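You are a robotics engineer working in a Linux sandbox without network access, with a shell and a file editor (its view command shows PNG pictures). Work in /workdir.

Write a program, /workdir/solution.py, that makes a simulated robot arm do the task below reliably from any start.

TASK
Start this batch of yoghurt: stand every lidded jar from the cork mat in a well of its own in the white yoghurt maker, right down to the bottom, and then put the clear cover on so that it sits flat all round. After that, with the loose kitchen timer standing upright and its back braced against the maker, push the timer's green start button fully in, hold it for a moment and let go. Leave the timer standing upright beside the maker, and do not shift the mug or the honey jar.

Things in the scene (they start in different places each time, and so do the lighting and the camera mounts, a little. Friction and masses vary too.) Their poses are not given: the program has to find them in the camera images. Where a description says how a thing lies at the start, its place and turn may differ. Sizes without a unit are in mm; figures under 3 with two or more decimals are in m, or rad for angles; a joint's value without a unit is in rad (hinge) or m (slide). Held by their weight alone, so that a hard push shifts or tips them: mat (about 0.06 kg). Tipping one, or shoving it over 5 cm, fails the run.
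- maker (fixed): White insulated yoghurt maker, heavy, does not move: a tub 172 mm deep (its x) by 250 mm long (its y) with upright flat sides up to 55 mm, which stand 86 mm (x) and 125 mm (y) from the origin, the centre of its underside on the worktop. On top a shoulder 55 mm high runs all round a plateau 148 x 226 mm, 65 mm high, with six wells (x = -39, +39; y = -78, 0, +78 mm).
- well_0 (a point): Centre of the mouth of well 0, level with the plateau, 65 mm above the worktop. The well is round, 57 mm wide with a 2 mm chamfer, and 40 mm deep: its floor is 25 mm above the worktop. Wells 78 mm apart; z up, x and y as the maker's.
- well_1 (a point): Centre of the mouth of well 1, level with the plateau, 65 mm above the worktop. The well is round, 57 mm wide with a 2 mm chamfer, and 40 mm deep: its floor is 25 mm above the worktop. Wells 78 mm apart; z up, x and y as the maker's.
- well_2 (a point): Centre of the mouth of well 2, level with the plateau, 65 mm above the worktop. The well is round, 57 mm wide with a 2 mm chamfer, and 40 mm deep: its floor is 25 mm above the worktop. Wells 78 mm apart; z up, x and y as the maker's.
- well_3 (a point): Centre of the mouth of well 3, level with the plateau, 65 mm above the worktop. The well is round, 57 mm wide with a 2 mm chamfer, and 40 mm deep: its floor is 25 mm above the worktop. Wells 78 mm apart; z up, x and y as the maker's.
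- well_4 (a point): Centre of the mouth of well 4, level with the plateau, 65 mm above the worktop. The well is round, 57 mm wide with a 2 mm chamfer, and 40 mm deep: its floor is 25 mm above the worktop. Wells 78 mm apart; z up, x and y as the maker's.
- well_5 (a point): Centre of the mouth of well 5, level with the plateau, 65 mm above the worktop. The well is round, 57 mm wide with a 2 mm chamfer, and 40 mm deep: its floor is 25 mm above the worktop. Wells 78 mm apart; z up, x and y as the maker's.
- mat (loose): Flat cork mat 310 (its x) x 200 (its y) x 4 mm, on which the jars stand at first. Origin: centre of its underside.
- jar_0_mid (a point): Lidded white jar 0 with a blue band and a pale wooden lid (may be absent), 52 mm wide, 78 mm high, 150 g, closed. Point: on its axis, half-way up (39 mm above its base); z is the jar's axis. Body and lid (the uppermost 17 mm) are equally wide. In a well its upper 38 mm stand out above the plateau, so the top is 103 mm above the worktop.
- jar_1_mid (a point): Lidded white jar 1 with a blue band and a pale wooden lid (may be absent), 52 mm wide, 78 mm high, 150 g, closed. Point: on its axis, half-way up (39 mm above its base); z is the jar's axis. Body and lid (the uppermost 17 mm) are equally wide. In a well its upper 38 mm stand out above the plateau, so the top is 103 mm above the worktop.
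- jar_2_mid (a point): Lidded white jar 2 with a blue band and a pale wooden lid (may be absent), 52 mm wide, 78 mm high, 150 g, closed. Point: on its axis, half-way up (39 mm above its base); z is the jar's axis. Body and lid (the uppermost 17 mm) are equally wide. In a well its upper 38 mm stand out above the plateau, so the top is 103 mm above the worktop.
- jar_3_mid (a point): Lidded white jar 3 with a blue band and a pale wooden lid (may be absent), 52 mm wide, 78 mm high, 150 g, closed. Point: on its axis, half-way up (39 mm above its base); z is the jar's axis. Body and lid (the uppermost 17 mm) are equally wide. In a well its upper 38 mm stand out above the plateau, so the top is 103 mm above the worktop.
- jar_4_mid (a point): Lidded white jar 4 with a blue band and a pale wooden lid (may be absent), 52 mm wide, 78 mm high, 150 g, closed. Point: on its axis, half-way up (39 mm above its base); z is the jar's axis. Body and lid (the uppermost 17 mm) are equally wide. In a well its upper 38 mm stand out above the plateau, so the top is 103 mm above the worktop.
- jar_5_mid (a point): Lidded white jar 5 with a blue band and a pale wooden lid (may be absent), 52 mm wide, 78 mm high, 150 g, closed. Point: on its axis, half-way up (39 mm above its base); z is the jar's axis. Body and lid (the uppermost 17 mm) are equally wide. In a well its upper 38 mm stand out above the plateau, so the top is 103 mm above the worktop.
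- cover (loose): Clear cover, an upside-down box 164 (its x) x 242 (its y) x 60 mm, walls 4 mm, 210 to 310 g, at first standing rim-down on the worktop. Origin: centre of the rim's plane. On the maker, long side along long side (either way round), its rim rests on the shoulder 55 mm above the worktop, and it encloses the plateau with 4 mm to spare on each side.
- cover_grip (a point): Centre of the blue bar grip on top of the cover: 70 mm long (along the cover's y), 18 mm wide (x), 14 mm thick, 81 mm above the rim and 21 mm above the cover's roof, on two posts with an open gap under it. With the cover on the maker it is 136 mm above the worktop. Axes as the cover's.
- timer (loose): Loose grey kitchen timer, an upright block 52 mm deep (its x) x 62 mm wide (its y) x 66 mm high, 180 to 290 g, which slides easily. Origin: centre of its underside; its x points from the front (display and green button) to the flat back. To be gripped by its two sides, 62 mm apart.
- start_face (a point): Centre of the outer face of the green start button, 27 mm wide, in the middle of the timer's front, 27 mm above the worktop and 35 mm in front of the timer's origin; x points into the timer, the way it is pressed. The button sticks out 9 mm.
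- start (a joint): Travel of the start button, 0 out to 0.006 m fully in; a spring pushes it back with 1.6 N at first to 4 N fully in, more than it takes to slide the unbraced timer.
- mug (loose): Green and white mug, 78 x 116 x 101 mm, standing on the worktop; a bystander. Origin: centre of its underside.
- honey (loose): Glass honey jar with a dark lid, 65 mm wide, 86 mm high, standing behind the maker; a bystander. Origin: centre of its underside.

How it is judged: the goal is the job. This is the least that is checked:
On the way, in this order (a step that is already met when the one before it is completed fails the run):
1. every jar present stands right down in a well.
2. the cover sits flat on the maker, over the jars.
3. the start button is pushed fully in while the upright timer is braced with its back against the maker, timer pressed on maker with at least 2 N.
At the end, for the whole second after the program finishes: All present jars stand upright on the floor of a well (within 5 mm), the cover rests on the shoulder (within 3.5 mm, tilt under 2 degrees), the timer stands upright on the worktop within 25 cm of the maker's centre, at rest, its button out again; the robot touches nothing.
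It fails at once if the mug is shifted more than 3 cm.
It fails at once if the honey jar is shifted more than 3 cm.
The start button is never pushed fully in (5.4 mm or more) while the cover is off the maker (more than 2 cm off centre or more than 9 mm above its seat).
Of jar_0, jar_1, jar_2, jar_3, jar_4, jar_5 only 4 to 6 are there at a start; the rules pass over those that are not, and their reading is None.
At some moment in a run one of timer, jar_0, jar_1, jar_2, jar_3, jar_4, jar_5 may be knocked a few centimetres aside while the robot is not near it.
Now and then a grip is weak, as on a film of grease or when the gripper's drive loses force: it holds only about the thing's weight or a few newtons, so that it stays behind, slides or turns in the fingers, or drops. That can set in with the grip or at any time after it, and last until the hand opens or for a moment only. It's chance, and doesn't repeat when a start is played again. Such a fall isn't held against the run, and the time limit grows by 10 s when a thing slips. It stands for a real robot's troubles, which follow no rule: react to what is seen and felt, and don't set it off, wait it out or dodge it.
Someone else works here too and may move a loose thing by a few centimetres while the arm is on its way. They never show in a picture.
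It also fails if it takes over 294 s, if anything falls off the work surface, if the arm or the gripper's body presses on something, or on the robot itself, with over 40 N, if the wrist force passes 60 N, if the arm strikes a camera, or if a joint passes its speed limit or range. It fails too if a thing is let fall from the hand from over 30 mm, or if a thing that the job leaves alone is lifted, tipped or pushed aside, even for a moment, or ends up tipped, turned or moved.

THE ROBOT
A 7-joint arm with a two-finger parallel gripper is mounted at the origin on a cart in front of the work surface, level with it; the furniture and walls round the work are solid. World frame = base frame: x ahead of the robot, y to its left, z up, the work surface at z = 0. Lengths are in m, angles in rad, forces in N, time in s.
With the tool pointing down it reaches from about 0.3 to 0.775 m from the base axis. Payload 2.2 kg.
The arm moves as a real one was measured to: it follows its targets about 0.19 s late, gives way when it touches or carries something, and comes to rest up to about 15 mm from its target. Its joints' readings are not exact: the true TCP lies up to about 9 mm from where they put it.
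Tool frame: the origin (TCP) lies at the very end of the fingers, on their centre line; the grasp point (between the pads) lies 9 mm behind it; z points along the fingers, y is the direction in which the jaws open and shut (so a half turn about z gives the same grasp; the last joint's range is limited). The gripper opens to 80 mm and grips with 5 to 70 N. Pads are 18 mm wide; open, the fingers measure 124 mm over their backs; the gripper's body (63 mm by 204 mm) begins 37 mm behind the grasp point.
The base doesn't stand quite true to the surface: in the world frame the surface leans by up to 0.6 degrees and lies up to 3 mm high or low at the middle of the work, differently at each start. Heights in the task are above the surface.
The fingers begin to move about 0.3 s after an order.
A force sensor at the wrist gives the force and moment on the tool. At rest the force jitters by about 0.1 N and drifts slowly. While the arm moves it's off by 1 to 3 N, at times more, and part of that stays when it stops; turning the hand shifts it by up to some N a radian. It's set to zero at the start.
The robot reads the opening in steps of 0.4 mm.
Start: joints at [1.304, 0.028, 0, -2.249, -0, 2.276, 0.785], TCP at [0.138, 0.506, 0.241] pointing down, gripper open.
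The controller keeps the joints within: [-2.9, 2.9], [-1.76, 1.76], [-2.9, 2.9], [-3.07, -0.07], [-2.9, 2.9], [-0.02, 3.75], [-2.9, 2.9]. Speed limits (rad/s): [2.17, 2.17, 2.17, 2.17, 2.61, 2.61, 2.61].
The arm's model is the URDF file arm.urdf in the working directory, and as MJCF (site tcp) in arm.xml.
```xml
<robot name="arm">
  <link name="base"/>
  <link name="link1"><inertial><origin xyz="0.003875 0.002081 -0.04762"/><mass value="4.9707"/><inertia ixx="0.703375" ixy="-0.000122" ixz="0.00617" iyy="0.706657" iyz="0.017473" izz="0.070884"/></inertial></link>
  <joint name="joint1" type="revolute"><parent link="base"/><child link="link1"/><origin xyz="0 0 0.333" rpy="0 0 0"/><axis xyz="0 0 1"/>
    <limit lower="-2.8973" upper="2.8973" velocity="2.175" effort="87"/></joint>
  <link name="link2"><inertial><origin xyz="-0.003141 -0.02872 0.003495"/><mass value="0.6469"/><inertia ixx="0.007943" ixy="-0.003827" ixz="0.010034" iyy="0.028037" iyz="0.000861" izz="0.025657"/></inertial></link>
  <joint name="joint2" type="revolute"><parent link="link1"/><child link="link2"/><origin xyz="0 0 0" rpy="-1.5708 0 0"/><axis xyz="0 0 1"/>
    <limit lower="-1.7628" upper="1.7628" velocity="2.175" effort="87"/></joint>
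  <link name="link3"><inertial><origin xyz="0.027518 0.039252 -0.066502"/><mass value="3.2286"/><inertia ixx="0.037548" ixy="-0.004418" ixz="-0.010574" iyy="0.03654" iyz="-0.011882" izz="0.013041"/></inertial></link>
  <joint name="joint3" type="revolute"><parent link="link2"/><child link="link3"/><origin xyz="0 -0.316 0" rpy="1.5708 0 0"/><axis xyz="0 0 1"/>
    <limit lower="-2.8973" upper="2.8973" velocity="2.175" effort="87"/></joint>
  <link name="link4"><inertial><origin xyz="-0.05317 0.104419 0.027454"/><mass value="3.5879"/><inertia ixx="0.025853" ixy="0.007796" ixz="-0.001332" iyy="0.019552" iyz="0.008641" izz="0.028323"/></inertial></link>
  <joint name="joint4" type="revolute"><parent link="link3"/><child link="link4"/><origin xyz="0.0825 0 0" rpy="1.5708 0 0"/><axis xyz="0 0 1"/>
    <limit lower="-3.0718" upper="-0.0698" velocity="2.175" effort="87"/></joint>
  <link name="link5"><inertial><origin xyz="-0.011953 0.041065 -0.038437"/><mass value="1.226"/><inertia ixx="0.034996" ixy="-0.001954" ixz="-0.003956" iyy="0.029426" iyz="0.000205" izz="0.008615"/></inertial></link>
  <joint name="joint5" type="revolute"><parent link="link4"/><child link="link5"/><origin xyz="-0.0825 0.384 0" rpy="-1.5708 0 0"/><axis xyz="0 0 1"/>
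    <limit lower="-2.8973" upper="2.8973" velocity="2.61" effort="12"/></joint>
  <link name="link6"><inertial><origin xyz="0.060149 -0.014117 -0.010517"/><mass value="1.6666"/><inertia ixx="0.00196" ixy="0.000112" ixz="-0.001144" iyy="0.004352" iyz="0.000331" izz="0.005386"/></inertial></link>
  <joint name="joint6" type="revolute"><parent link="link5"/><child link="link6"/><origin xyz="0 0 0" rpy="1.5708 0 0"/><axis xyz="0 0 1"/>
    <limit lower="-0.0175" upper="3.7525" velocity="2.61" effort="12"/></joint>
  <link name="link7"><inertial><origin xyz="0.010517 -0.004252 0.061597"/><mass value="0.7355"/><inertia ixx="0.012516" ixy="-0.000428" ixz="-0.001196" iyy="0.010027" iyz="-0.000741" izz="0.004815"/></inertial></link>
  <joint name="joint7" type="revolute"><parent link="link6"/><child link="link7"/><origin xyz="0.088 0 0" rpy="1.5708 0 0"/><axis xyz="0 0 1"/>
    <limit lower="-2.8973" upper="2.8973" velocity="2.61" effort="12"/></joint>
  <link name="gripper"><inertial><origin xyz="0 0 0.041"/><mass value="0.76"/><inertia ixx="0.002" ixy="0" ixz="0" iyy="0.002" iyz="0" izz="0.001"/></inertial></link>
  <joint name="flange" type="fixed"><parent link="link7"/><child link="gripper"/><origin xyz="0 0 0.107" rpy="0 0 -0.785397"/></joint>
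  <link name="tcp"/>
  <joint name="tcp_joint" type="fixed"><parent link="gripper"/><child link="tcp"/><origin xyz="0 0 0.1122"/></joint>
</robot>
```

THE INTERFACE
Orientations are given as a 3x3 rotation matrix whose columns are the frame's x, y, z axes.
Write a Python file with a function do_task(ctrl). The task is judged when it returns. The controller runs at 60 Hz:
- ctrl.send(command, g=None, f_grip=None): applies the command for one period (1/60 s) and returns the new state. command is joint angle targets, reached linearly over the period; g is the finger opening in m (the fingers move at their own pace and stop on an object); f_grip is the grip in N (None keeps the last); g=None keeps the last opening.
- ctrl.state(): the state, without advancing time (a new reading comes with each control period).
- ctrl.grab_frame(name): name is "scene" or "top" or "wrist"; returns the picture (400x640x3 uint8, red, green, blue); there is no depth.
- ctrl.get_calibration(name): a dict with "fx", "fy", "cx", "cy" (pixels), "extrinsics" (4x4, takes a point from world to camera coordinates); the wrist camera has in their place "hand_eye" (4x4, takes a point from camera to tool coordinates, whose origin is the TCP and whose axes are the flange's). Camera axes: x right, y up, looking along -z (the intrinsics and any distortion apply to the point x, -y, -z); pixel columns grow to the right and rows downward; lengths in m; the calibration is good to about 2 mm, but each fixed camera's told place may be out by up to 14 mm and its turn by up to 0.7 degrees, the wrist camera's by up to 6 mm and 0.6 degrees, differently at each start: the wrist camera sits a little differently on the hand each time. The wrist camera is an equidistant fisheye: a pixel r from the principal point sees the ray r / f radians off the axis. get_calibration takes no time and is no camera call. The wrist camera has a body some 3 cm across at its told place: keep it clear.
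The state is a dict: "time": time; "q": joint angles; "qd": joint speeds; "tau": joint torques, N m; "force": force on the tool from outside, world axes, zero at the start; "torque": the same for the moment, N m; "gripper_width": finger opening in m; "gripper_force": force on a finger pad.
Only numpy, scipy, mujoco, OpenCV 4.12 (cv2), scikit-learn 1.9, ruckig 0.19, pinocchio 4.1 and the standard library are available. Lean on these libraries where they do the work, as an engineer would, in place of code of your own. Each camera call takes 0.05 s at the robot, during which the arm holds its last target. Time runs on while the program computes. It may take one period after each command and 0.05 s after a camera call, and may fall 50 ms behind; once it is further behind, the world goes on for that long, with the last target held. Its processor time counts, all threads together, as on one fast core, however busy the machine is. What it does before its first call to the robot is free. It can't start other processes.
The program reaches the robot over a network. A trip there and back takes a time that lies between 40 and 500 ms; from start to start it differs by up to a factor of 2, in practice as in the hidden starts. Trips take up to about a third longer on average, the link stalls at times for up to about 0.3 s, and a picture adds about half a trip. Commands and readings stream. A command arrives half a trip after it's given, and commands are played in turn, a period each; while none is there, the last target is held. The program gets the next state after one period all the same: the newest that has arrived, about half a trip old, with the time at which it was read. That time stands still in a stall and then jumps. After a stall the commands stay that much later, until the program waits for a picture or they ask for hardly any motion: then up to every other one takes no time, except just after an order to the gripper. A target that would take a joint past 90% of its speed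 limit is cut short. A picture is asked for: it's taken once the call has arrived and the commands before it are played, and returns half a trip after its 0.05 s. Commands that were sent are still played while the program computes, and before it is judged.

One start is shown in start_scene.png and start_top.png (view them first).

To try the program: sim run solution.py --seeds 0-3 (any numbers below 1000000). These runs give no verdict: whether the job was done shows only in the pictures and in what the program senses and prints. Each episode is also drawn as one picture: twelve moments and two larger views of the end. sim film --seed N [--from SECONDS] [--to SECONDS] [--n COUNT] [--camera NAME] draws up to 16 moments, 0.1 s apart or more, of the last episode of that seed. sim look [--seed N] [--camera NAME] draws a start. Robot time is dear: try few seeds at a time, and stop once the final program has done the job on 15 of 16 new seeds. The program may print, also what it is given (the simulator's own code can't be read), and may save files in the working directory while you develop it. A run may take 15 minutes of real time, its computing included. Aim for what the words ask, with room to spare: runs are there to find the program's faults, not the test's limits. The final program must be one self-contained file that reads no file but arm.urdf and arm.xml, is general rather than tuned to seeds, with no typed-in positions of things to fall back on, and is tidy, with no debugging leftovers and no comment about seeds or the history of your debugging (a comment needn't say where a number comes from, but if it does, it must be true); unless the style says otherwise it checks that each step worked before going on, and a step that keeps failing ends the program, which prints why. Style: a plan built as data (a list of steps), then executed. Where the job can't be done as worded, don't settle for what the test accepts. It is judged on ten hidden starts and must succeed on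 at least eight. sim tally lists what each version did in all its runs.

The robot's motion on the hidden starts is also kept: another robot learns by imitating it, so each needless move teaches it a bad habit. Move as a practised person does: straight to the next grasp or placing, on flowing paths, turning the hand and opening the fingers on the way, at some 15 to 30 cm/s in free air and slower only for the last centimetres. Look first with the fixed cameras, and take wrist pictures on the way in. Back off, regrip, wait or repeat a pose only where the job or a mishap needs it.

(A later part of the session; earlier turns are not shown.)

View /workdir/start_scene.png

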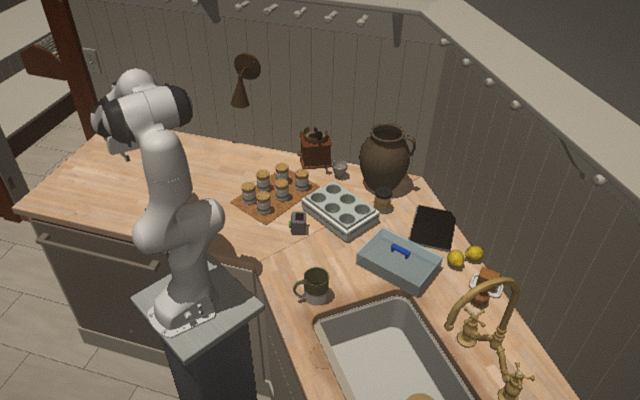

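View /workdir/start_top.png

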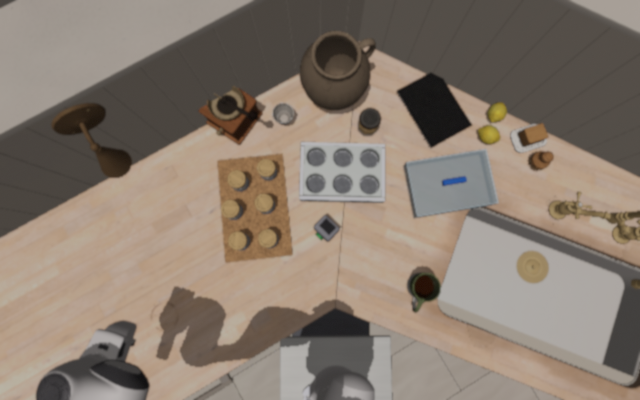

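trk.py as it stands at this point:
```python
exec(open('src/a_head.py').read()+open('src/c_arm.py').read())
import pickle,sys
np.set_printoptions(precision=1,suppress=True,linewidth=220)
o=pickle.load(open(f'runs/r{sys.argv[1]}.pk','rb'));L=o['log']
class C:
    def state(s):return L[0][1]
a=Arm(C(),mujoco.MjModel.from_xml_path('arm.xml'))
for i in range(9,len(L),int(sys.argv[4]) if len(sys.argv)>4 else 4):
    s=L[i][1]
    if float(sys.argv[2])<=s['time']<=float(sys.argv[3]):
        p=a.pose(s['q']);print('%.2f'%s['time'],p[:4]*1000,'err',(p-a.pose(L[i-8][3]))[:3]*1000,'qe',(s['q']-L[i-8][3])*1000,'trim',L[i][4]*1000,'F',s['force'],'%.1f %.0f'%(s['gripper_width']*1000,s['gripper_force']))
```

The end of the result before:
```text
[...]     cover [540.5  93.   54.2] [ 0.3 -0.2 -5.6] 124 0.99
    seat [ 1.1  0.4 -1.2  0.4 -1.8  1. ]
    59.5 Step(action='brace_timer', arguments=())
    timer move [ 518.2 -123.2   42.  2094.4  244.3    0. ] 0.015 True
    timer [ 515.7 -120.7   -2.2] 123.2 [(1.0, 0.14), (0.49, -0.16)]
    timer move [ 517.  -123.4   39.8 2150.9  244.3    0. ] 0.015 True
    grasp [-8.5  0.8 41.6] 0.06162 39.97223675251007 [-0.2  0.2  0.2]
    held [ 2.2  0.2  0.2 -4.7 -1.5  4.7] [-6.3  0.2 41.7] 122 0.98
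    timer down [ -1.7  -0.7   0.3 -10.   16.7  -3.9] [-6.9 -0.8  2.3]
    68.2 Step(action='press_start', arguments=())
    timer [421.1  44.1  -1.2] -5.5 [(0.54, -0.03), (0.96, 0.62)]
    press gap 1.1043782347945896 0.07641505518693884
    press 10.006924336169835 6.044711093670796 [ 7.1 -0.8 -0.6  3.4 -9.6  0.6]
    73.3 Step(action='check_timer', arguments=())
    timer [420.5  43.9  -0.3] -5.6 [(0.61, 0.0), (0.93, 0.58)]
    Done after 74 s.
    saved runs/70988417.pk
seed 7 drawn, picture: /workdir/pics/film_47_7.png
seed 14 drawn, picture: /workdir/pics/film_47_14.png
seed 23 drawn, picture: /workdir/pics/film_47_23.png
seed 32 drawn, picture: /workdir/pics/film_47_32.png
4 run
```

View /workdir/pics/film_47_14.png

View /workdir/pics/film_47_32.png

```bash
cd /workdir && cat trk.py show.py ov.py; python trk.py 14 3.5 13 6
```

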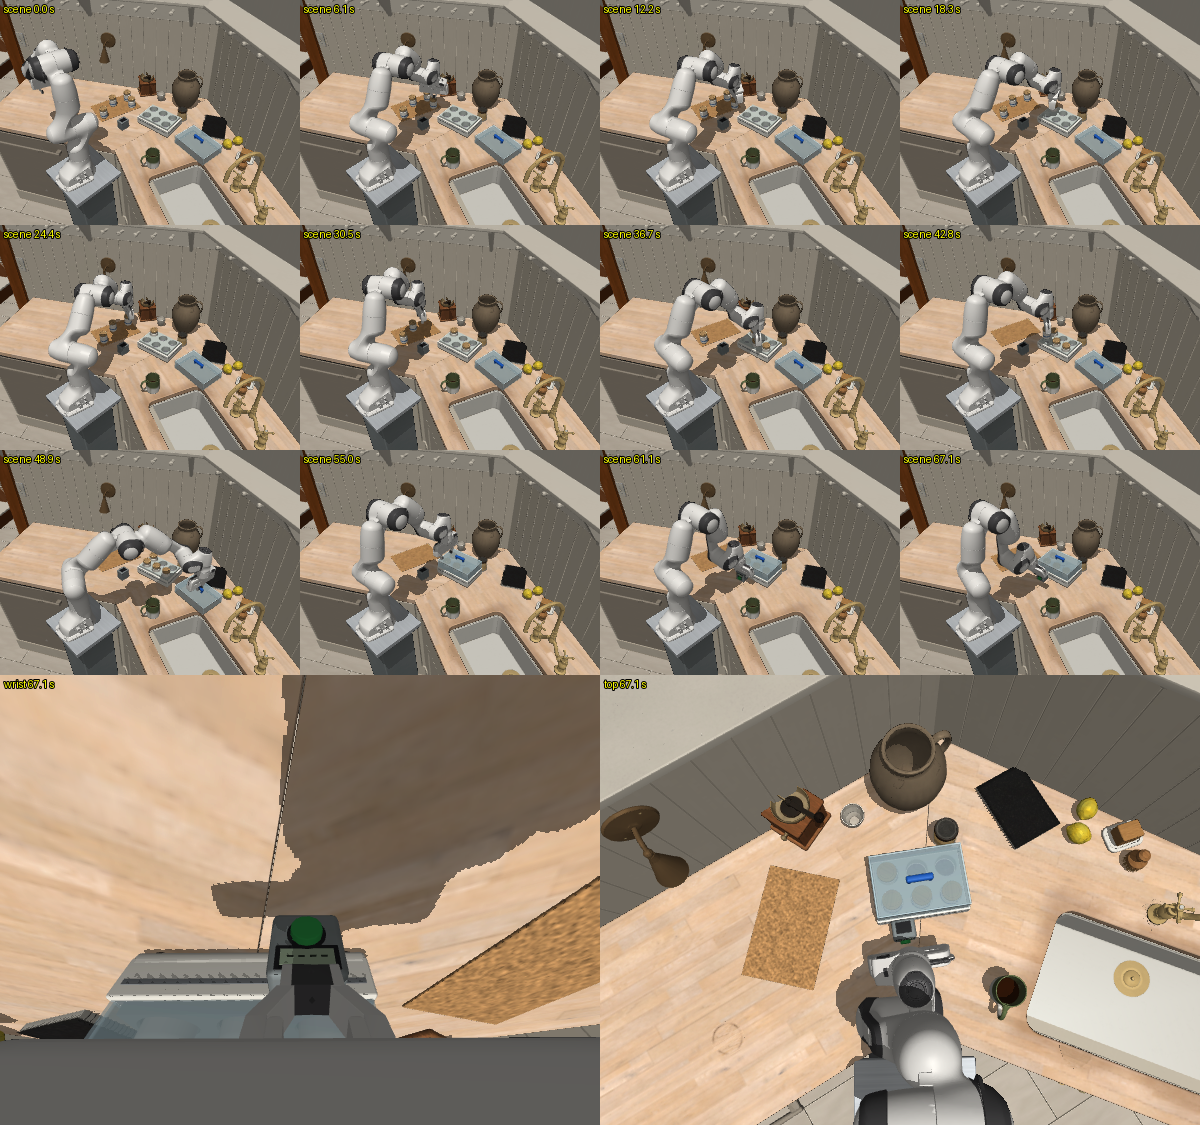

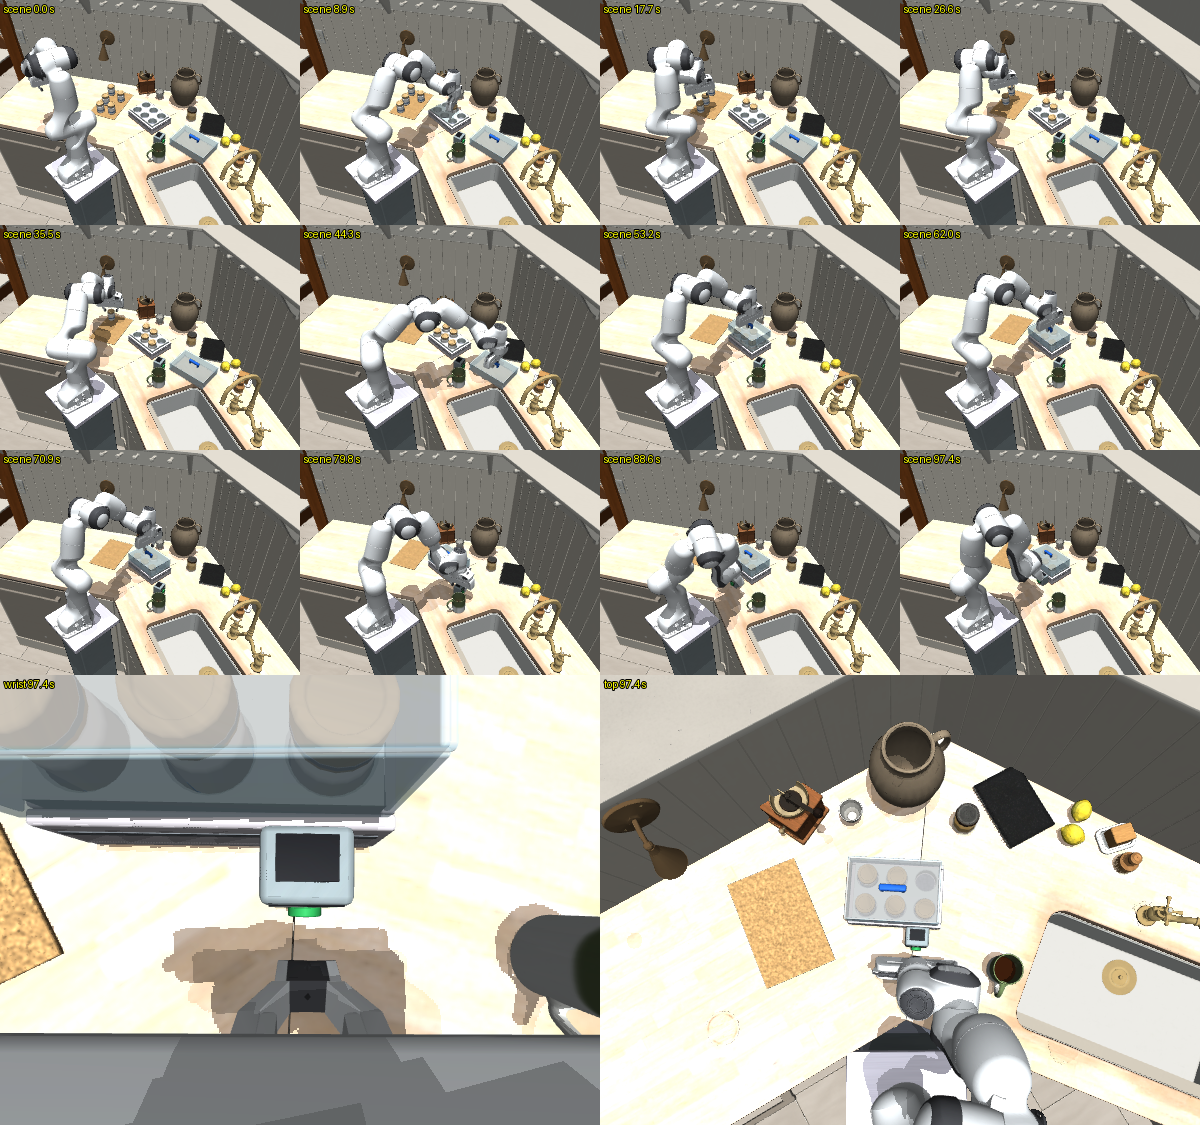

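```text
exec(open('src/a_head.py').read()+open('src/c_arm.py').read())
import pickle,sys
np.set_printoptions(precision=1,suppress=True,linewidth=220)
o=pickle.load(open(f'runs/r{sys.argv[1]}.pk','rb'));L=o['log']
class C:
    def state(s):return L[0][1]
a=Arm(C(),mujoco.MjModel.from_xml_path('arm.xml'))
for i in range(9,len(L),int(sys.argv[4]) if len(sys.argv)>4 else 4):
    s=L[i][1]
    if float(sys.argv[2])<=s['time']<=float(sys.argv[3]):
        p=a.pose(s['q']);print('%.2f'%s['time'],p[:4]*1000,'err',(p-a.pose(L[i-8][3]))[:3]*1000,'qe',(s['q']-L[i-8][3])*1000,'trim',L[i][4]*1000,'F',s['force'],'%.1f %.0f'%(s['gripper_width']*1000,s['gripper_force']))
import pickle,sys,cv2,numpy as np
from mont import mont
o=pickle.load(open(f'runs/r{sys.argv[1]}.pk','rb'));a,b=(float(x) for x in sys.argv[2:4]) if len(sys.argv)>2 else (0.3,999)
ims=[]
for f in o['fr']:
    if a<=f[2]['time']<=b:
        im=np.clip(f[1]*1.3,0,255).astype('uint8');cv2.putText(im,'%.1f'%f[2]['time'],(5,30),0,1,(255,0,0),2);ims.append(im)
ims=ims[:20];k=.75 if len(ims)>9 else 1
mont([cv2.resize(i,None,fx=k,fy=k) for i in ims],cols=4 if k<1 else 3)
exec(open('dev.py').read())
import sys
from mont import mont
def load(seed,t):
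    o=pickle.load(open(f'runs/r{seed}.pk','rb'));f=min([f for f in o['fr'] if f[0]=='wrist'],key=lambda f:abs(f[2]['time']-t))
    class C:
        def state(s):return f[2]
    a=Arm(C(),MODEL);a.offsets=f[3];v=View(f[1],o['cal']['wrist'],f[4])
    for finger in finger_points(a.width): v.hide(finger)
    for across in span(80*MM,20*MM): v.hide(lattice((10,31.5),(-10,10),[-46])*MM+[0,across,0])
    v.aim(a.tool()@f[4]);v.im=f[1];v.he=f[4];v.tool=a.tool();return v
def over(v,ol,poses,k=1.5):
    im=cv2.resize(np.clip(v.im*1.4*(.7+.3*v.clear[...,None]),0,255).astype('uint8'),None,fx=k,fy=k)
    for pose in poses:
        if pose is not None:
            for p in lay_over(v,ol,pose)[1]: cv2.circle(im,tuple(((p+.5)*k-.5).round().astype(int)),1,(255,0,0),-1)
    return im
3.59 [ 595.8  254.1  125.2 1042.7] err [-0.2  1.2 -0.9] qe [ 0.8  1.9  1.3  0.1 -1.9  2.8  2.7] trim [-1.3 -2.9  3.7 -2.6  3.5 -2.8 -3.5] F [ 0.4  0.4 -0.1] 75.8 0
3.68 [ 599.3  246.4  127.  1042.3] err [ 0.   0.4 -0.9] qe [-0.5  1.7  1.2  0.1 -1.3  2.2  1.3] trim [-1.1 -3.1  3.5 -2.6  3.8 -3.1 -3.6] F [ 0.7 -0.9 -0.3] 75.8 0
3.79 [ 599.8  244.9  127.7 1042.3] err [ 0.1 -0.1 -0.4] qe [-1.4  0.8  1.3 -0.  -0.6  1.1 -0. ] trim [-1.1 -3.1  3.5 -2.6  3.8 -3.1 -3.6] F [ 0.   0.3 -0.2] 75.8 0
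4.03 [ 599.8  245.   128.1 1042.1] err [ 0.1 -0.   0. ] qe [-1.4  0.   1.3 -0.  -0.3  0.3 -0. ] trim [-0.8 -3.1  3.3 -2.6  3.8 -3.2 -3.6] F [0.  0.1 0.1] 75.8 0
4.12 [ 599.8  245.   128.1 1042.1] err [0.  0.  0.2] qe [-1.3 -0.4  1.3 -0.  -0.3 -0.1 -0. ] trim [-0.5 -3.1  3.  -2.6  3.9 -3.2 -3.6] F [-0.1  0.1 -0.1] 75.8 0
4.22 [ 599.6  244.9  126.  1042.1] err [-0.2 -0.   1.7] qe [-0.9 -2.9  1.   0.6 -0.1 -4.5 -0. ] trim [-0.2 -3.1  2.7 -2.6  4.  -3.2 -3.6] F [-0.3  0.4  1. ] 75.8 0
4.33 [ 599.8  244.9  117.6 1042.1] err [0.1 0.2 2. ] qe [-0.  -2.9  0.2  1.6  0.3 -5.2 -0. ] trim [-0.1 -3.2  2.5 -2.8  4.  -3.  -3.6] F [ 0.3  0.1 -0.2] 75.8 0
4.42 [ 599.7  244.9  106.7 1042. ] err [0.  0.4 1.1] qe [ 0.8 -1.2 -0.4  1.7  0.8 -4.  -0. ] trim [-0.1 -3.5  2.5 -3.1  3.9 -2.8 -3.6] F [ 0.4  1.1 -1.2] 75.8 0
4.53 [ 599.4  244.8   95.9 1042. ] err [-0.2  0.3  0.3] qe [ 1.3 -0.3 -0.8  0.8  1.1 -2.5 -0.2] trim [-0.3 -3.7  2.6 -3.3  3.7 -2.6 -3.6] F [-0.   0.2  0.4] 75.8 0
4.62 [ 599.   244.6   85.7 1042.1] err [-0.6  0.2  0.1] qe [ 1.6 -0.8 -1.2 -1.   1.3 -1.1 -0.4] trim [-0.5 -3.9  2.8 -3.4  3.5 -2.4 -3.5] F [-0.5 -0.1  0.1] 75.8 0
4.72 [ 598.6  244.4   75.8 1042. ] err [-1.  -0.   0.2] qe [ 1.8 -2.2 -1.4 -3.   1.6 -0.4 -0.5] trim [-0.8 -3.9  3.  -3.1  3.3 -2.5 -3.5] F [0.2 0.2 0.2] 75.8 0
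4.83 [ 598.5  244.4   67.3 1042.2] err [-1.1 -0.   0.4] qe [ 2.  -2.8 -1.5 -3.7  1.7 -0.  -0.6] trim [-1.2 -3.7  3.3 -2.5  3.  -2.7 -3.4] F [-0.4  0.3 -1.5] 75.8 0
4.92 [ 598.7  244.5   63.9 1042.2] err [-1.   0.1  0.5] qe [ 2.  -2.9 -1.5 -3.6  1.7  0.2 -0.6] trim [-1.3 -3.7  3.3 -2.3  2.9 -2.8 -3.3] F [ 0.1  0.2 -0.8] 71.9 0
5.03 [ 599.1  244.8   64.2 1042.3] err [-0.6  0.3  1. ] qe [ 2.  -3.2 -1.3 -2.6  1.7 -0.  -0.6] trim [-1.3 -3.7  3.3 -2.3  2.9 -2.8 -3.3] F [-0.3  0.1 -0.1] 62.8 0
5.12 [ 599.3  245.    64.5 1042.4] err [-0.3  0.6  1.3] qe [ 1.8 -3.2 -0.9 -2.   1.7  0.  -0.6] trim [-1.3 -3.7  3.3 -2.3  2.9 -2.8 -3.3] F [-0.2  0.4  0.2] 52.9 0
5.22 [ 599.3  245.1   64.5 1042.5] err [-0.3  0.6  1.3] qe [ 1.7 -3.1 -0.8 -1.9  1.7  0.2 -0.6] trim [-1.3 -3.6  3.4 -2.2  2.8 -2.8 -3.3] F [-0.2 -0.   0.2] 51.4 40
5.33 [ 599.4  245.1   64.5 1042.5] err [-0.3  0.6  1.3] qe [ 1.7 -3.2 -0.7 -1.9  1.6  0.1 -0.6] trim [-1.8 -2.8  3.6 -1.8  2.4 -2.9 -3.2] F [-0.4  0.   0.2] 51.4 40
5.42 [ 600.   245.1   64.9 1042.2] err [0.4 0.6 1.4] qe [ 1.3 -2.4 -0.7 -0.6  1.6  0.9 -0.6] trim [-2.1 -2.2  3.8 -1.4  2.  -3.1 -3. ] F [-0.3 -0.2 -1.6] 51.7 18
5.53 [ 600.6  244.9   67.6 1039.5] err [ 1.1  0.9 -0. ] qe [ 1.   2.  -0.5  2.5  1.4  3.1 -2.4] trim [-2.4 -1.9  3.9 -1.4  1.7 -3.4 -2.8] F [ 0.4  0.6 -2.7] 51.7 18
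5.62 [ 599.8  241.6   76.2 1002.8] err [ 1.2  1.2 -0.8] qe [-0.3  4.6  1.3  4.9 -0.2  1.8 -2.1] trim [-2.4 -1.8  3.9 -1.5  1.6 -3.5 -2.9] F [ 1.   0.4 -2.3] 51.7 18
5.72 [597.7 233.1  86.8 912.8] err [ 1.   1.2 -0.4] qe [-2.5  3.8  3.7  5.  -2.6  0.2 -0.6] trim [-2.4 -1.9  3.9 -1.6  1.7 -3.5 -2.9] F [-0.   0.7 -1.5] 51.0 18
5.83 [595.3 221.7  96.7 793.6] err [1.4 0.8 0.7] qe [-3.6  1.7  4.1  4.6 -2.1 -0.6  0.1] trim [-2.3 -2.   3.7 -1.8  1.7 -3.5 -3. ] F [-0.5 -1.1 -0.4] 35.2 0
5.92 [592.8 210.  106.6 675.1] err [ 1.1 -1.4  3.4] qe [-6.1 -6.   3.5 -0.2 -1.5 -3.2 15. ] trim [-2.2 -2.   3.6 -1.9  1.8 -3.5 -3. ] F [-1.6 -0.7  0.1] 15.4 0
6.03 [591.  204.7 112.3 656. ] err [-0.  -6.6  8.9] qe [-13.3 -23.5   3.3 -13.2  -1.5  -6.7  19.5] trim [-1.9 -1.7  3.5 -1.7  1.8 -3.3 -3.3] F [ 0.6 -1.   1.5] 2.0 0
6.12 [586.3 205.3 111.6 628. ] err [-0.6 -5.3  7.1] qe [-11.3 -19.3   3.5 -10.3  -1.   -8.7   3.5] trim [-1.6 -1.5  3.5 -1.5  1.9 -3.  -3.2] F [ 0.7  0.2 -0.3] 0.4 0
6.22 [577.1 207.1 109.5 539.5] err [-1.1 -2.1  2.7] qe [-6.6 -8.8  3.8 -5.8 -0.6 -4.8 -0.3] trim [-1.4 -1.2  3.4 -1.4  1.9 -2.8 -3.1] F [ 1.8  0.  -1.2] 5.9 0
6.33 [566.5 208.2 108.8 424. ] err [-1.8  0.6 -0.8] qe [-1.8 -0.7  3.5 -2.9 -0.5 -1.2  1. ] trim [-1.3 -1.1  3.3 -1.3  1.9 -2.8 -3. ] F [-2.3 -0.2 -1.2] 15.4 0
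6.42 [561.7 209.8 110.4 305.3] err [-1.9  1.6 -2.1] qe [ 0.6  2.1  2.9 -2.5 -0.6  1.8  1.8] trim [-1.3 -1.1  3.2 -1.3  1.9 -2.8 -3. ] F [-1.1  0.2  0.3] 25.3 0
6.53 [567.1 213.7 113.8 185.4] err [-2.   1.4 -1.6] qe [ 0.8  0.   2.4 -5.  -0.6  4.2  1.3] trim [-1.3 -1.2  3.2 -1.2  1.9 -2.8 -3. ] F [-0.2  0.7 -0.6] 35.2 0
6.62 [579.4 219.7 117.8  65.8] err [-1.1  1.  -0.5] qe [ 0.3 -0.8  1.7 -2.7 -0.3  2.   0.5] trim [-1.3 -1.2  3.1 -1.1  1.9 -2.9 -3.1] F [ 1.1  0.5 -0.5] 45.4 0
6.72 [590.3 225.  120.8 -35.4] err [-0.3  0.7  0.2] qe [-0.1 -0.4  1.3  0.  -0.1 -0.5  1.4] trim [-1.3 -1.2  3.1 -1.1  1.9 -2.9 -3.1] F [0.5 1.  0.1] 55.3 0
6.83 [595.3 227.7 122.  -86. ] err [-0.3  0.7  0.2] qe [-0.  -0.1  1.1  0.9 -0.1 -1.8  2.5] trim [-1.3 -1.1  3.1 -1.1  1.9 -2.9 -3.1] F [ 0.5  0.4 -0.7] 65.2 0
6.92 [595.7 228.2 121.9 -93.8] err [-0.8  0.7 -0.1] qe [ 0.3 -0.3  1.1 -0.2 -0.  -1.8  1.9] trim [-1.3 -1.1  3.1 -1.1  1.9 -2.9 -3.1] F [-0.1  0.1 -0.2] 73.9 0
7.17 [595.5 228.5 121.6 -93.3] err [-1.   0.9 -0.4] qe [ 0.8  0.3  1.1 -0.3 -0.  -1.8  1.8] trim [-1.4 -1.2  3.  -1.1  1.9 -2.8 -3.2] F [-0.2  0.1 -0. ] 75.8 0
7.27 [595.5 228.5 121.5 -93.3] err [-1.   0.9 -0.5] qe [ 0.8  0.2  1.1 -0.4 -0.  -2.   1.8] trim [-1.5 -1.2  2.8 -1.   1.9 -2.5 -3.5] F [-0.3 -0.1  0. ] 75.8 0
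7.37 [595.8 228.6 119.3 -93.3] err [-1.6  0.8 -0.1] qe [ 1.6 -1.   0.3 -0.8  0.4 -4.7  1.6] trim [-1.7 -1.4  2.6 -1.   1.9 -2.  -3.9] F [-0.4 -0.   1. ] 75.8 0
7.47 [598.4 229.4 111.9 -93.6] err [-1.4  0.8  0.2] qe [ 3.4 -1.6 -1.6 -1.2  1.7 -4.   1.1] trim [-2.  -1.6  2.6 -1.1  1.8 -1.5 -4.1] F [-0.2  0.4  0.5] 75.8 0
7.57 [601.3 229.7 102.1 -94.1] err [-1.   0.3 -0.1] qe [ 3.6 -0.8 -2.7 -0.9  2.1 -2.6  0.5] trim [-2.6 -1.8  3.  -1.2  1.5 -1.1 -4.2] F [ 0.1  0.4 -0.3] 75.8 0
7.62 [602.1 229.5  96.3 -93.8] err [-0.9 -0.1  3.9] qe [ 3.3 -8.6 -3.1 -2.   1.8 -9.1 -0.1] trim [-3.  -2.   3.3 -1.1  1.3 -1.  -4.3] F [-0.4  1.1 -0.1] 75.8 0
7.77 [602.6 228.7  82.3 -93.2] err [-0.4 -0.9 -0.1] qe [ 0.5 -1.  -1.5 -1.5 -0.3 -1.4 -0.6] trim [-3.1 -2.1  3.5 -1.   1.3 -0.9 -4.3] F [-0.4  0.3 -0.1] 75.8 0
7.87 [602.7 228.4  73.7 -92.9] err [-0.3 -1.2  1.3] qe [-0.3 -3.5 -1.1 -1.3 -0.8 -4.5 -1. ] trim [-3.1 -2.2  3.7 -0.8  1.4 -0.9 -4.1] F [-0.4  0.7  0. ] 75.8 0
7.97 [603.  228.6  67.  -92.6] err [-0.  -1.   1.8] qe [-0.7 -4.  -0.7 -0.8 -1.  -4.8 -1.1] trim [-3.  -2.3  3.8 -0.8  1.6 -0.7 -4. ] F [ 0.5  0.5 -0.7] 75.8 0
8.07 [603.2 228.8  64.  -92.5] err [ 0.2 -0.8  0.8] qe [-0.8 -1.7 -0.3 -0.3 -1.1 -1.9 -1. ] trim [-3.  -2.3  3.8 -0.8  1.6 -0.7 -4. ] F [ 0.   0.5 -0.7] 69.1 0
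8.17 [603.5 229.2  64.3 -92.6] err [ 0.5 -0.4  1.1] qe [-0.8 -1.7  0.1  0.5 -1.1 -1.7 -0.7] trim [-3.  -2.3  3.8 -0.8  1.6 -0.7 -4. ] F [0.1 0.6 0.2] 59.6 0
8.27 [603.6 229.5  64.5 -92.5] err [ 0.6 -0.1  1.2] qe [-0.8 -1.7  0.4  0.8 -1.1 -1.4 -0.4] trim [-3.  -2.3  3.8 -0.8  1.6 -0.7 -4. ] F [-0.1  0.2  0.6] 51.4 40
8.37 [603.6 229.4  64.5 -92.6] err [ 0.6 -0.2  1.2] qe [-0.9 -1.7  0.4  0.7 -1.1 -1.4 -0.4] trim [-2.9 -2.1  3.8 -0.9  1.7 -0.5 -3.9] F [-0.1  0.2  0.3] 51.4 40
8.47 [603.6 229.5  64.5 -92.6] err [ 0.6 -0.2  1.3] qe [-0.8 -1.6  0.4  0.8 -1.1 -1.4 -0.4] trim [-2.7 -1.7  3.7 -1.1  2.  -0.2 -3.8] F [-0.6  0.   0.2] 51.7 16
8.57 [603.9 229.5  64.9 -92.8] err [ 0.9 -0.   0.6] qe [-0.8  0.2  0.4  1.7 -1.   0.4 -0.4] trim [-2.5 -1.6  3.6 -1.4  2.3 -0.1 -3.7] F [-0.4 -0.1 -2.3] 51.7 12
8.67 [ 604.7  228.5   70.6 -101.8] err [ 1.3  0.8 -0.7] qe [-0.1  4.1  0.7  4.2 -1.3  3.  -0.4] trim [-2.3 -1.5  3.5 -1.6  2.4 -0.1 -3.7] F [ 0.3  1.1 -2.8] 51.7 12
8.74 [ 605.9  223.5   80.9 -133. ] err [ 0.7  4.8 -5.1] qe [  4.3  14.3   2.5   8.4  -2.7   9.2 -11.6] trim [-2.3 -1.6  3.5 -1.7  2.5 -0.1 -3.8] F [ 0.8  1.8 -1.9] 51.4 12
8.87 [ 610.4  203.6  104.9 -243.1] err [1.9 1.7 0.9] qe [-1.2  2.4  3.1  5.8 -3.2  1.2  1.5] trim [-2.2 -1.7  3.4 -1.9  2.6 -0.2 -3.9] F [-0.   0.2 -0.4] 33.2 0
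8.97 [ 614.4  183.7  123.6 -339.2] err [ 2.7 -1.8  4.8] qe [-6.2 -5.6  2.4  3.6 -2.1 -3.3  2.1] trim [-2.2 -1.7  3.3 -2.1  2.7 -0.2 -3.9] F [ 0.8 -0.1  0.7] 13.0 0
9.07 [ 616.1  172.5  134.1 -371.6] err [  4.6 -14.7  15. ] qe [-25.5 -28.6   1.5  -4.2  -1.5 -17.2  13.9] trim [-2.  -1.5  3.2 -2.1  2.7 -0.  -4.1] F [-0.1 -2.9  1.6] 1.6 0
9.17 [ 613.2  181.2  132.5 -357.9] err [  2.8 -14.7  12.5] qe [-22.6 -28.   -0.6 -10.4   0.1 -13.1   0.1] trim [-2.  -1.5  3.2 -2.1  2.7 -0.  -4.1] F [ 1.1 -1.6  0.6] 0.4 0
9.27 [ 608.1  200.9  127.3 -343. ] err [-0.8 -6.7  5.9] qe [ -8.7 -17.6  -1.  -11.7   1.7  -6.4  -2.3] trim [-1.6 -0.7  3.2 -1.6  2.7  0.8 -4.6] F [-0.9  1.3 -0.3] 4.0 0
9.37 [ 605.1  214.4  122.6 -335.7] err [-3.2  1.7  0.6] qe [ 4.6 -5.7 -0.6 -6.6  1.8 -3.3  3.9] trim [-1.5  0.1  3.2 -1.   2.6  1.4 -5. ] F [-0.6  2.1 -1.2] 13.0 0
9.63 [ 605.8  216.9  120.1 -333.3] err [-2.4  3.9 -1.9] qe [ 7.6  3.  -0.7  0.7  0.7 -3.1  5.2] trim [-1.9 -0.1  3.3 -1.   2.5  1.6 -5.3] F [-0.   0.5  0.1] 39.5 0
9.73 [ 606.3  217.1  120.6 -333.3] err [-1.9  4.1 -1.4] qe [ 7.6  3.  -0.7  1.9  0.6 -3.1  5.2] trim [-3.3 -0.6  3.4 -1.2  2.4  2.2 -6.3] F [-0.1  0.3  0.1] 49.4 0
9.83 [ 606.4  217.   120.4 -333.3] err [-1.8  3.7 -0.9] qe [ 7.1  2.1 -0.8  2.1  0.5 -4.1  4.8] trim [-5.1 -1.1  3.6 -1.7  2.3  3.2 -7.5] F [-0.1  0.1  0.4] 59.3 0
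9.93 [ 607.   217.2  116.1 -333.1] err [-0.7  2.3  0.1] qe [ 4.8  0.6 -1.1  1.6  0.5 -2.3  2.1] trim [-6.4 -1.4  3.8 -2.1  2.1  4.  -8.3] F [-0.1  0.2  0.7] 69.5 0
10.03 [ 607.3  217.4  107.  -332.8] err [ 0.2 -0.1  0.1] qe [ 1.2  0.1 -1.5  0.4  0.5  0.3 -2.2] trim [-7.  -1.4  4.  -2.4  2.1  4.2 -8.4] F [-0.2 -0.1 -0.5] 75.1 0
10.13 [ 607.2  217.4   96.8 -333. ] err [ 0.5 -1.5 -0.3] qe [-0.7  0.1 -1.8 -1.1  0.6  2.3 -4.2] trim [-7.1 -1.4  4.3 -2.3  2.   4.1 -7.8] F [ 0.2 -0.1 -0. ] 75.8 0
10.23 [ 607.1  217.3   86.7 -333. ] err [ 0.4 -1.8 -0.4] qe [-0.7 -0.2 -2.  -2.1  0.5  3.2 -4.3] trim [-6.9 -1.2  4.7 -2.   1.9  3.8 -7. ] F [-0.7  0.2 -0.2] 75.8 0
10.33 [ 607.   217.2   76.8 -333.3] err [ 0.3 -1.9 -0.4] qe [-0.6 -0.6 -2.2 -2.6  0.3  3.2 -3.8] trim [-6.8 -0.9  5.  -1.6  1.8  3.4 -6.3] F [ 0.5  0.1 -0.2] 75.8 0
10.43 [ 607.   217.2   67.8 -333.8] err [ 0.3 -1.9 -0.3] qe [-0.6 -0.6 -2.2 -2.6  0.1  3.2 -3.2] trim [-6.7 -0.6  5.4 -1.1  1.8  2.9 -5.6] F [ 0.4 -0.3 -1. ] 75.8 0
10.53 [ 606.9  217.4   63.6 -334. ] err [ 0.2 -1.7 -0.6] qe [-0.5 -0.1 -1.9 -2.3  0.   3.3 -2.6] trim [-6.6 -0.5  5.6 -0.8  1.8  2.7 -5.4] F [ 0.1  0.2 -0.6] 73.1 0
10.63 [ 607.1  217.8   63.6 -334.3] err [ 0.5 -1.3 -0.2] qe [-0.5 -0.3 -1.5 -1.5 -0.1  3.  -1.9] trim [-6.6 -0.5  5.6 -0.8  1.8  2.7 -5.4] F [0.  0.3 0.1] 64.4 0
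10.73 [ 607.3  218.2   63.9 -334.4] err [ 0.6 -0.9  0.1] qe [-0.5 -0.3 -1.  -0.9 -0.1  3.  -1.4] trim [-6.6 -0.5  5.6 -0.8  1.8  2.7 -5.4] F [ 0.1  0.2 -0.2] 54.5 0
10.83 [ 607.3  218.2   63.8 -334.4] err [ 0.6 -0.8  0. ] qe [-0.5 -0.1 -0.9 -0.8 -0.4  3.  -1. ] trim [-6.6 -0.5  5.6 -0.8  1.8  2.7 -5.4] F [-0.1  0.3  0.2] 51.4 40
10.93 [ 607.3  218.2   63.9 -334.4] err [ 0.6 -0.8  0.1] qe [-0.5 -0.2 -0.9 -0.8 -0.4  3.  -1. ] trim [-6.6 -0.5  5.6 -0.8  1.8  2.7 -5.4] F [-0.2  0.3  0.3] 51.4 40
11.03 [ 607.3  218.2   63.9 -334.5] err [ 0.7 -0.8  0.1] qe [-0.5 -0.2 -0.9 -0.8 -0.4  3.  -1. ] trim [-6.6 -0.5  5.6 -0.8  1.8  2.7 -5.4] F [-0.1  0.3  0.1] 51.4 40
11.13 [ 607.3  218.2   63.9 -334.4] err [ 0.6 -0.8  0.1] qe [-0.5 -0.2 -0.9 -0.8 -0.4  3.  -1. ] trim [-6.6 -0.5  5.6 -0.8  1.8  2.7 -5.4] F [-0.2  0.3  0.3] 51.4 40
11.23 [ 607.3  218.2   63.9 -334.4] err [ 0.6 -0.8  0.1] qe [-0.5 -0.2 -0.9 -0.8 -0.4  3.  -1. ] trim [-6.6 -0.5  5.6 -0.8  1.8  2.7 -5.4] F [-0.2  0.3  0.1] 51.4 40
11.33 [ 607.3  218.2   63.9 -334.4] err [ 0.6 -0.8  0.1] qe [-0.5 -0.2 -0.9 -0.8 -0.4  3.  -1. ] trim [-6.6 -0.5  5.6 -0.8  1.8  2.7 -5.4] F [-0.2  0.3  0.1] 51.4 40
11.43 [ 607.3  218.2   63.9 -334.5] err [ 0.7 -0.8  0.1] qe [-0.5 -0.2 -0.9 -0.8 -0.4  3.  -1. ] trim [-6.6 -0.5  5.6 -0.8  1.8  2.7 -5.4] F [-0.3  0.3  0.2] 51.4 40
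11.53 [ 607.3  218.3   63.9 -334.4] err [ 0.6 -0.8  0.1] qe [-0.5 -0.2 -0.9 -0.8 -0.4  3.  -1. ] trim [-6.6 -0.5  5.6 -0.8  1.8  2.7 -5.4] F [-0.2  0.3  0.2] 51.4 40
11.63 [ 607.3  218.2   63.9 -334.4] err [ 0.6 -0.8  0.1] qe [-0.5 -0.2 -0.9 -0.8 -0.4  3.  -1. ] trim [-6.6 -0.5  5.6 -0.8  1.8  2.7 -5.4] F [-0.1  0.2  0.1] 51.4 40
11.73 [ 607.3  218.2   63.9 -334.4] err [ 0.6 -0.8  0.1] qe [-0.5 -0.2 -0.9 -0.8 -0.4  3.  -1. ] trim [-6.6 -0.5  5.6 -0.8  1.8  2.7 -5.4] F [-0.2  0.2  0.2] 51.4 40
11.83 [ 607.3  218.2   63.9 -334.4] err [ 0.6 -0.8  0.1] qe [-0.5 -0.2 -0.9 -0.8 -0.4  3.  -1. ] trim [-6.6 -0.5  5.6 -0.8  1.8  2.7 -5.4] F [-0.2  0.3  0.1] 51.4 40
11.93 [ 607.3  218.2   63.9 -334.5] err [ 0.7 -0.8  0.1] qe [-0.6 -0.2 -0.9 -0.8 -0.4  3.  -1. ] trim [-6.6 -0.5  5.6 -0.8  1.8  2.7 -5.4] F [-0.2  0.4  0.1] 51.4 40
12.03 [ 607.3  218.2   63.9 -334.4] err [ 0.7 -0.8  0.1] qe [-0.5 -0.2 -0.9 -0.8 -0.4  3.  -1. ] trim [-6.6 -0.5  5.6 -0.8  1.8  2.7 -5.4] F [-0.2  0.3  0.1] 51.4 40
12.13 [ 607.3  218.2   63.9 -334.5] err [ 0.6 -0.8  0.1] qe [-0.5 -0.2 -0.9 -0.8 -0.4  3.  -1. ] trim [-6.6 -0.5  5.6 -0.8  1.8  2.7 -5.4] F [-0.2  0.2  0. ] 51.4 40
12.23 [ 607.3  218.2   63.9 -334.4] err [ 0.6 -0.8  0.1] qe [-0.5 -0.2 -0.9 -0.9 -0.4  3.  -1. ] trim [-6.6 -0.5  5.6 -0.8  1.8  2.7 -5.4] F [-0.1  0.4  0.2] 51.4 40
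12.33 [ 607.3  218.3   63.9 -334.4] err [ 0.6 -0.8  0.1] qe [-0.5 -0.2 -0.9 -0.8 -0.4  3.  -1. ] trim [-6.6 -0.5  5.6 -0.8  1.8  2.7 -5.4] F [-0.1  0.3  0.2] 51.4 40
12.43 [ 607.3  218.3   63.9 -334.4] err [ 0.6 -0.8  0.1] qe [-0.5 -0.2 -0.9 -0.8 -0.4  3.  -1. ] trim [-6.6 -0.5  5.6 -0.8  1.8  2.7 -5.4] F [-0.1  0.3  0.1] 51.4 40
12.53 [ 607.3  218.2   63.9 -334.4] err [ 0.6 -0.8  0.1] qe [-0.5 -0.2 -0.9 -0.8 -0.5  3.  -1. ] trim [-6.6 -0.5  5.6 -0.8  1.8  2.7 -5.4] F [-0.2  0.3  0.2] 51.4 40
12.63 [ 607.3  218.2   63.9 -334.4] err [ 0.6 -0.8  0.1] qe [-0.5 -0.2 -0.9 -0.8 -0.4  3.  -1. ] trim [-6.6 -0.4  5.7 -0.7  1.8  2.3 -5.2] F [-0.2  0.2  0.1] 51.4 40
12.73 [ 607.3  218.3   63.9 -334.4] err [ 0.6 -0.8  0.1] qe [-0.5 -0.2 -0.9 -0.8 -0.4  3.  -1. ] trim [-6.4 -0.4  6.  -0.5  1.9  1.6 -5. ] F [-0.2  0.3  0.1] 51.4 40
12.83 [ 607.4  218.3   64.1 -334.4] err [ 0.8 -0.7 -0.8] qe [-0.5  1.8 -0.8 -0.2 -0.4  4.8 -1. ] trim [-6.3 -0.3  6.2 -0.3  2.   0.9 -4.8] F [ 0.1  0.3 -2.2] 51.4 40
12.93 [ 607.3  218.4   68.5 -334.4] err [ 0.6 -0.6 -3.4] qe [-0.5  7.3 -0.7  2.2 -0.4  5.9 -0.9] trim [-6.3 -0.2  6.3 -0.3  2.1  0.6 -4.6] F [-0.5  0.4 -3.5] 51.4 40
```

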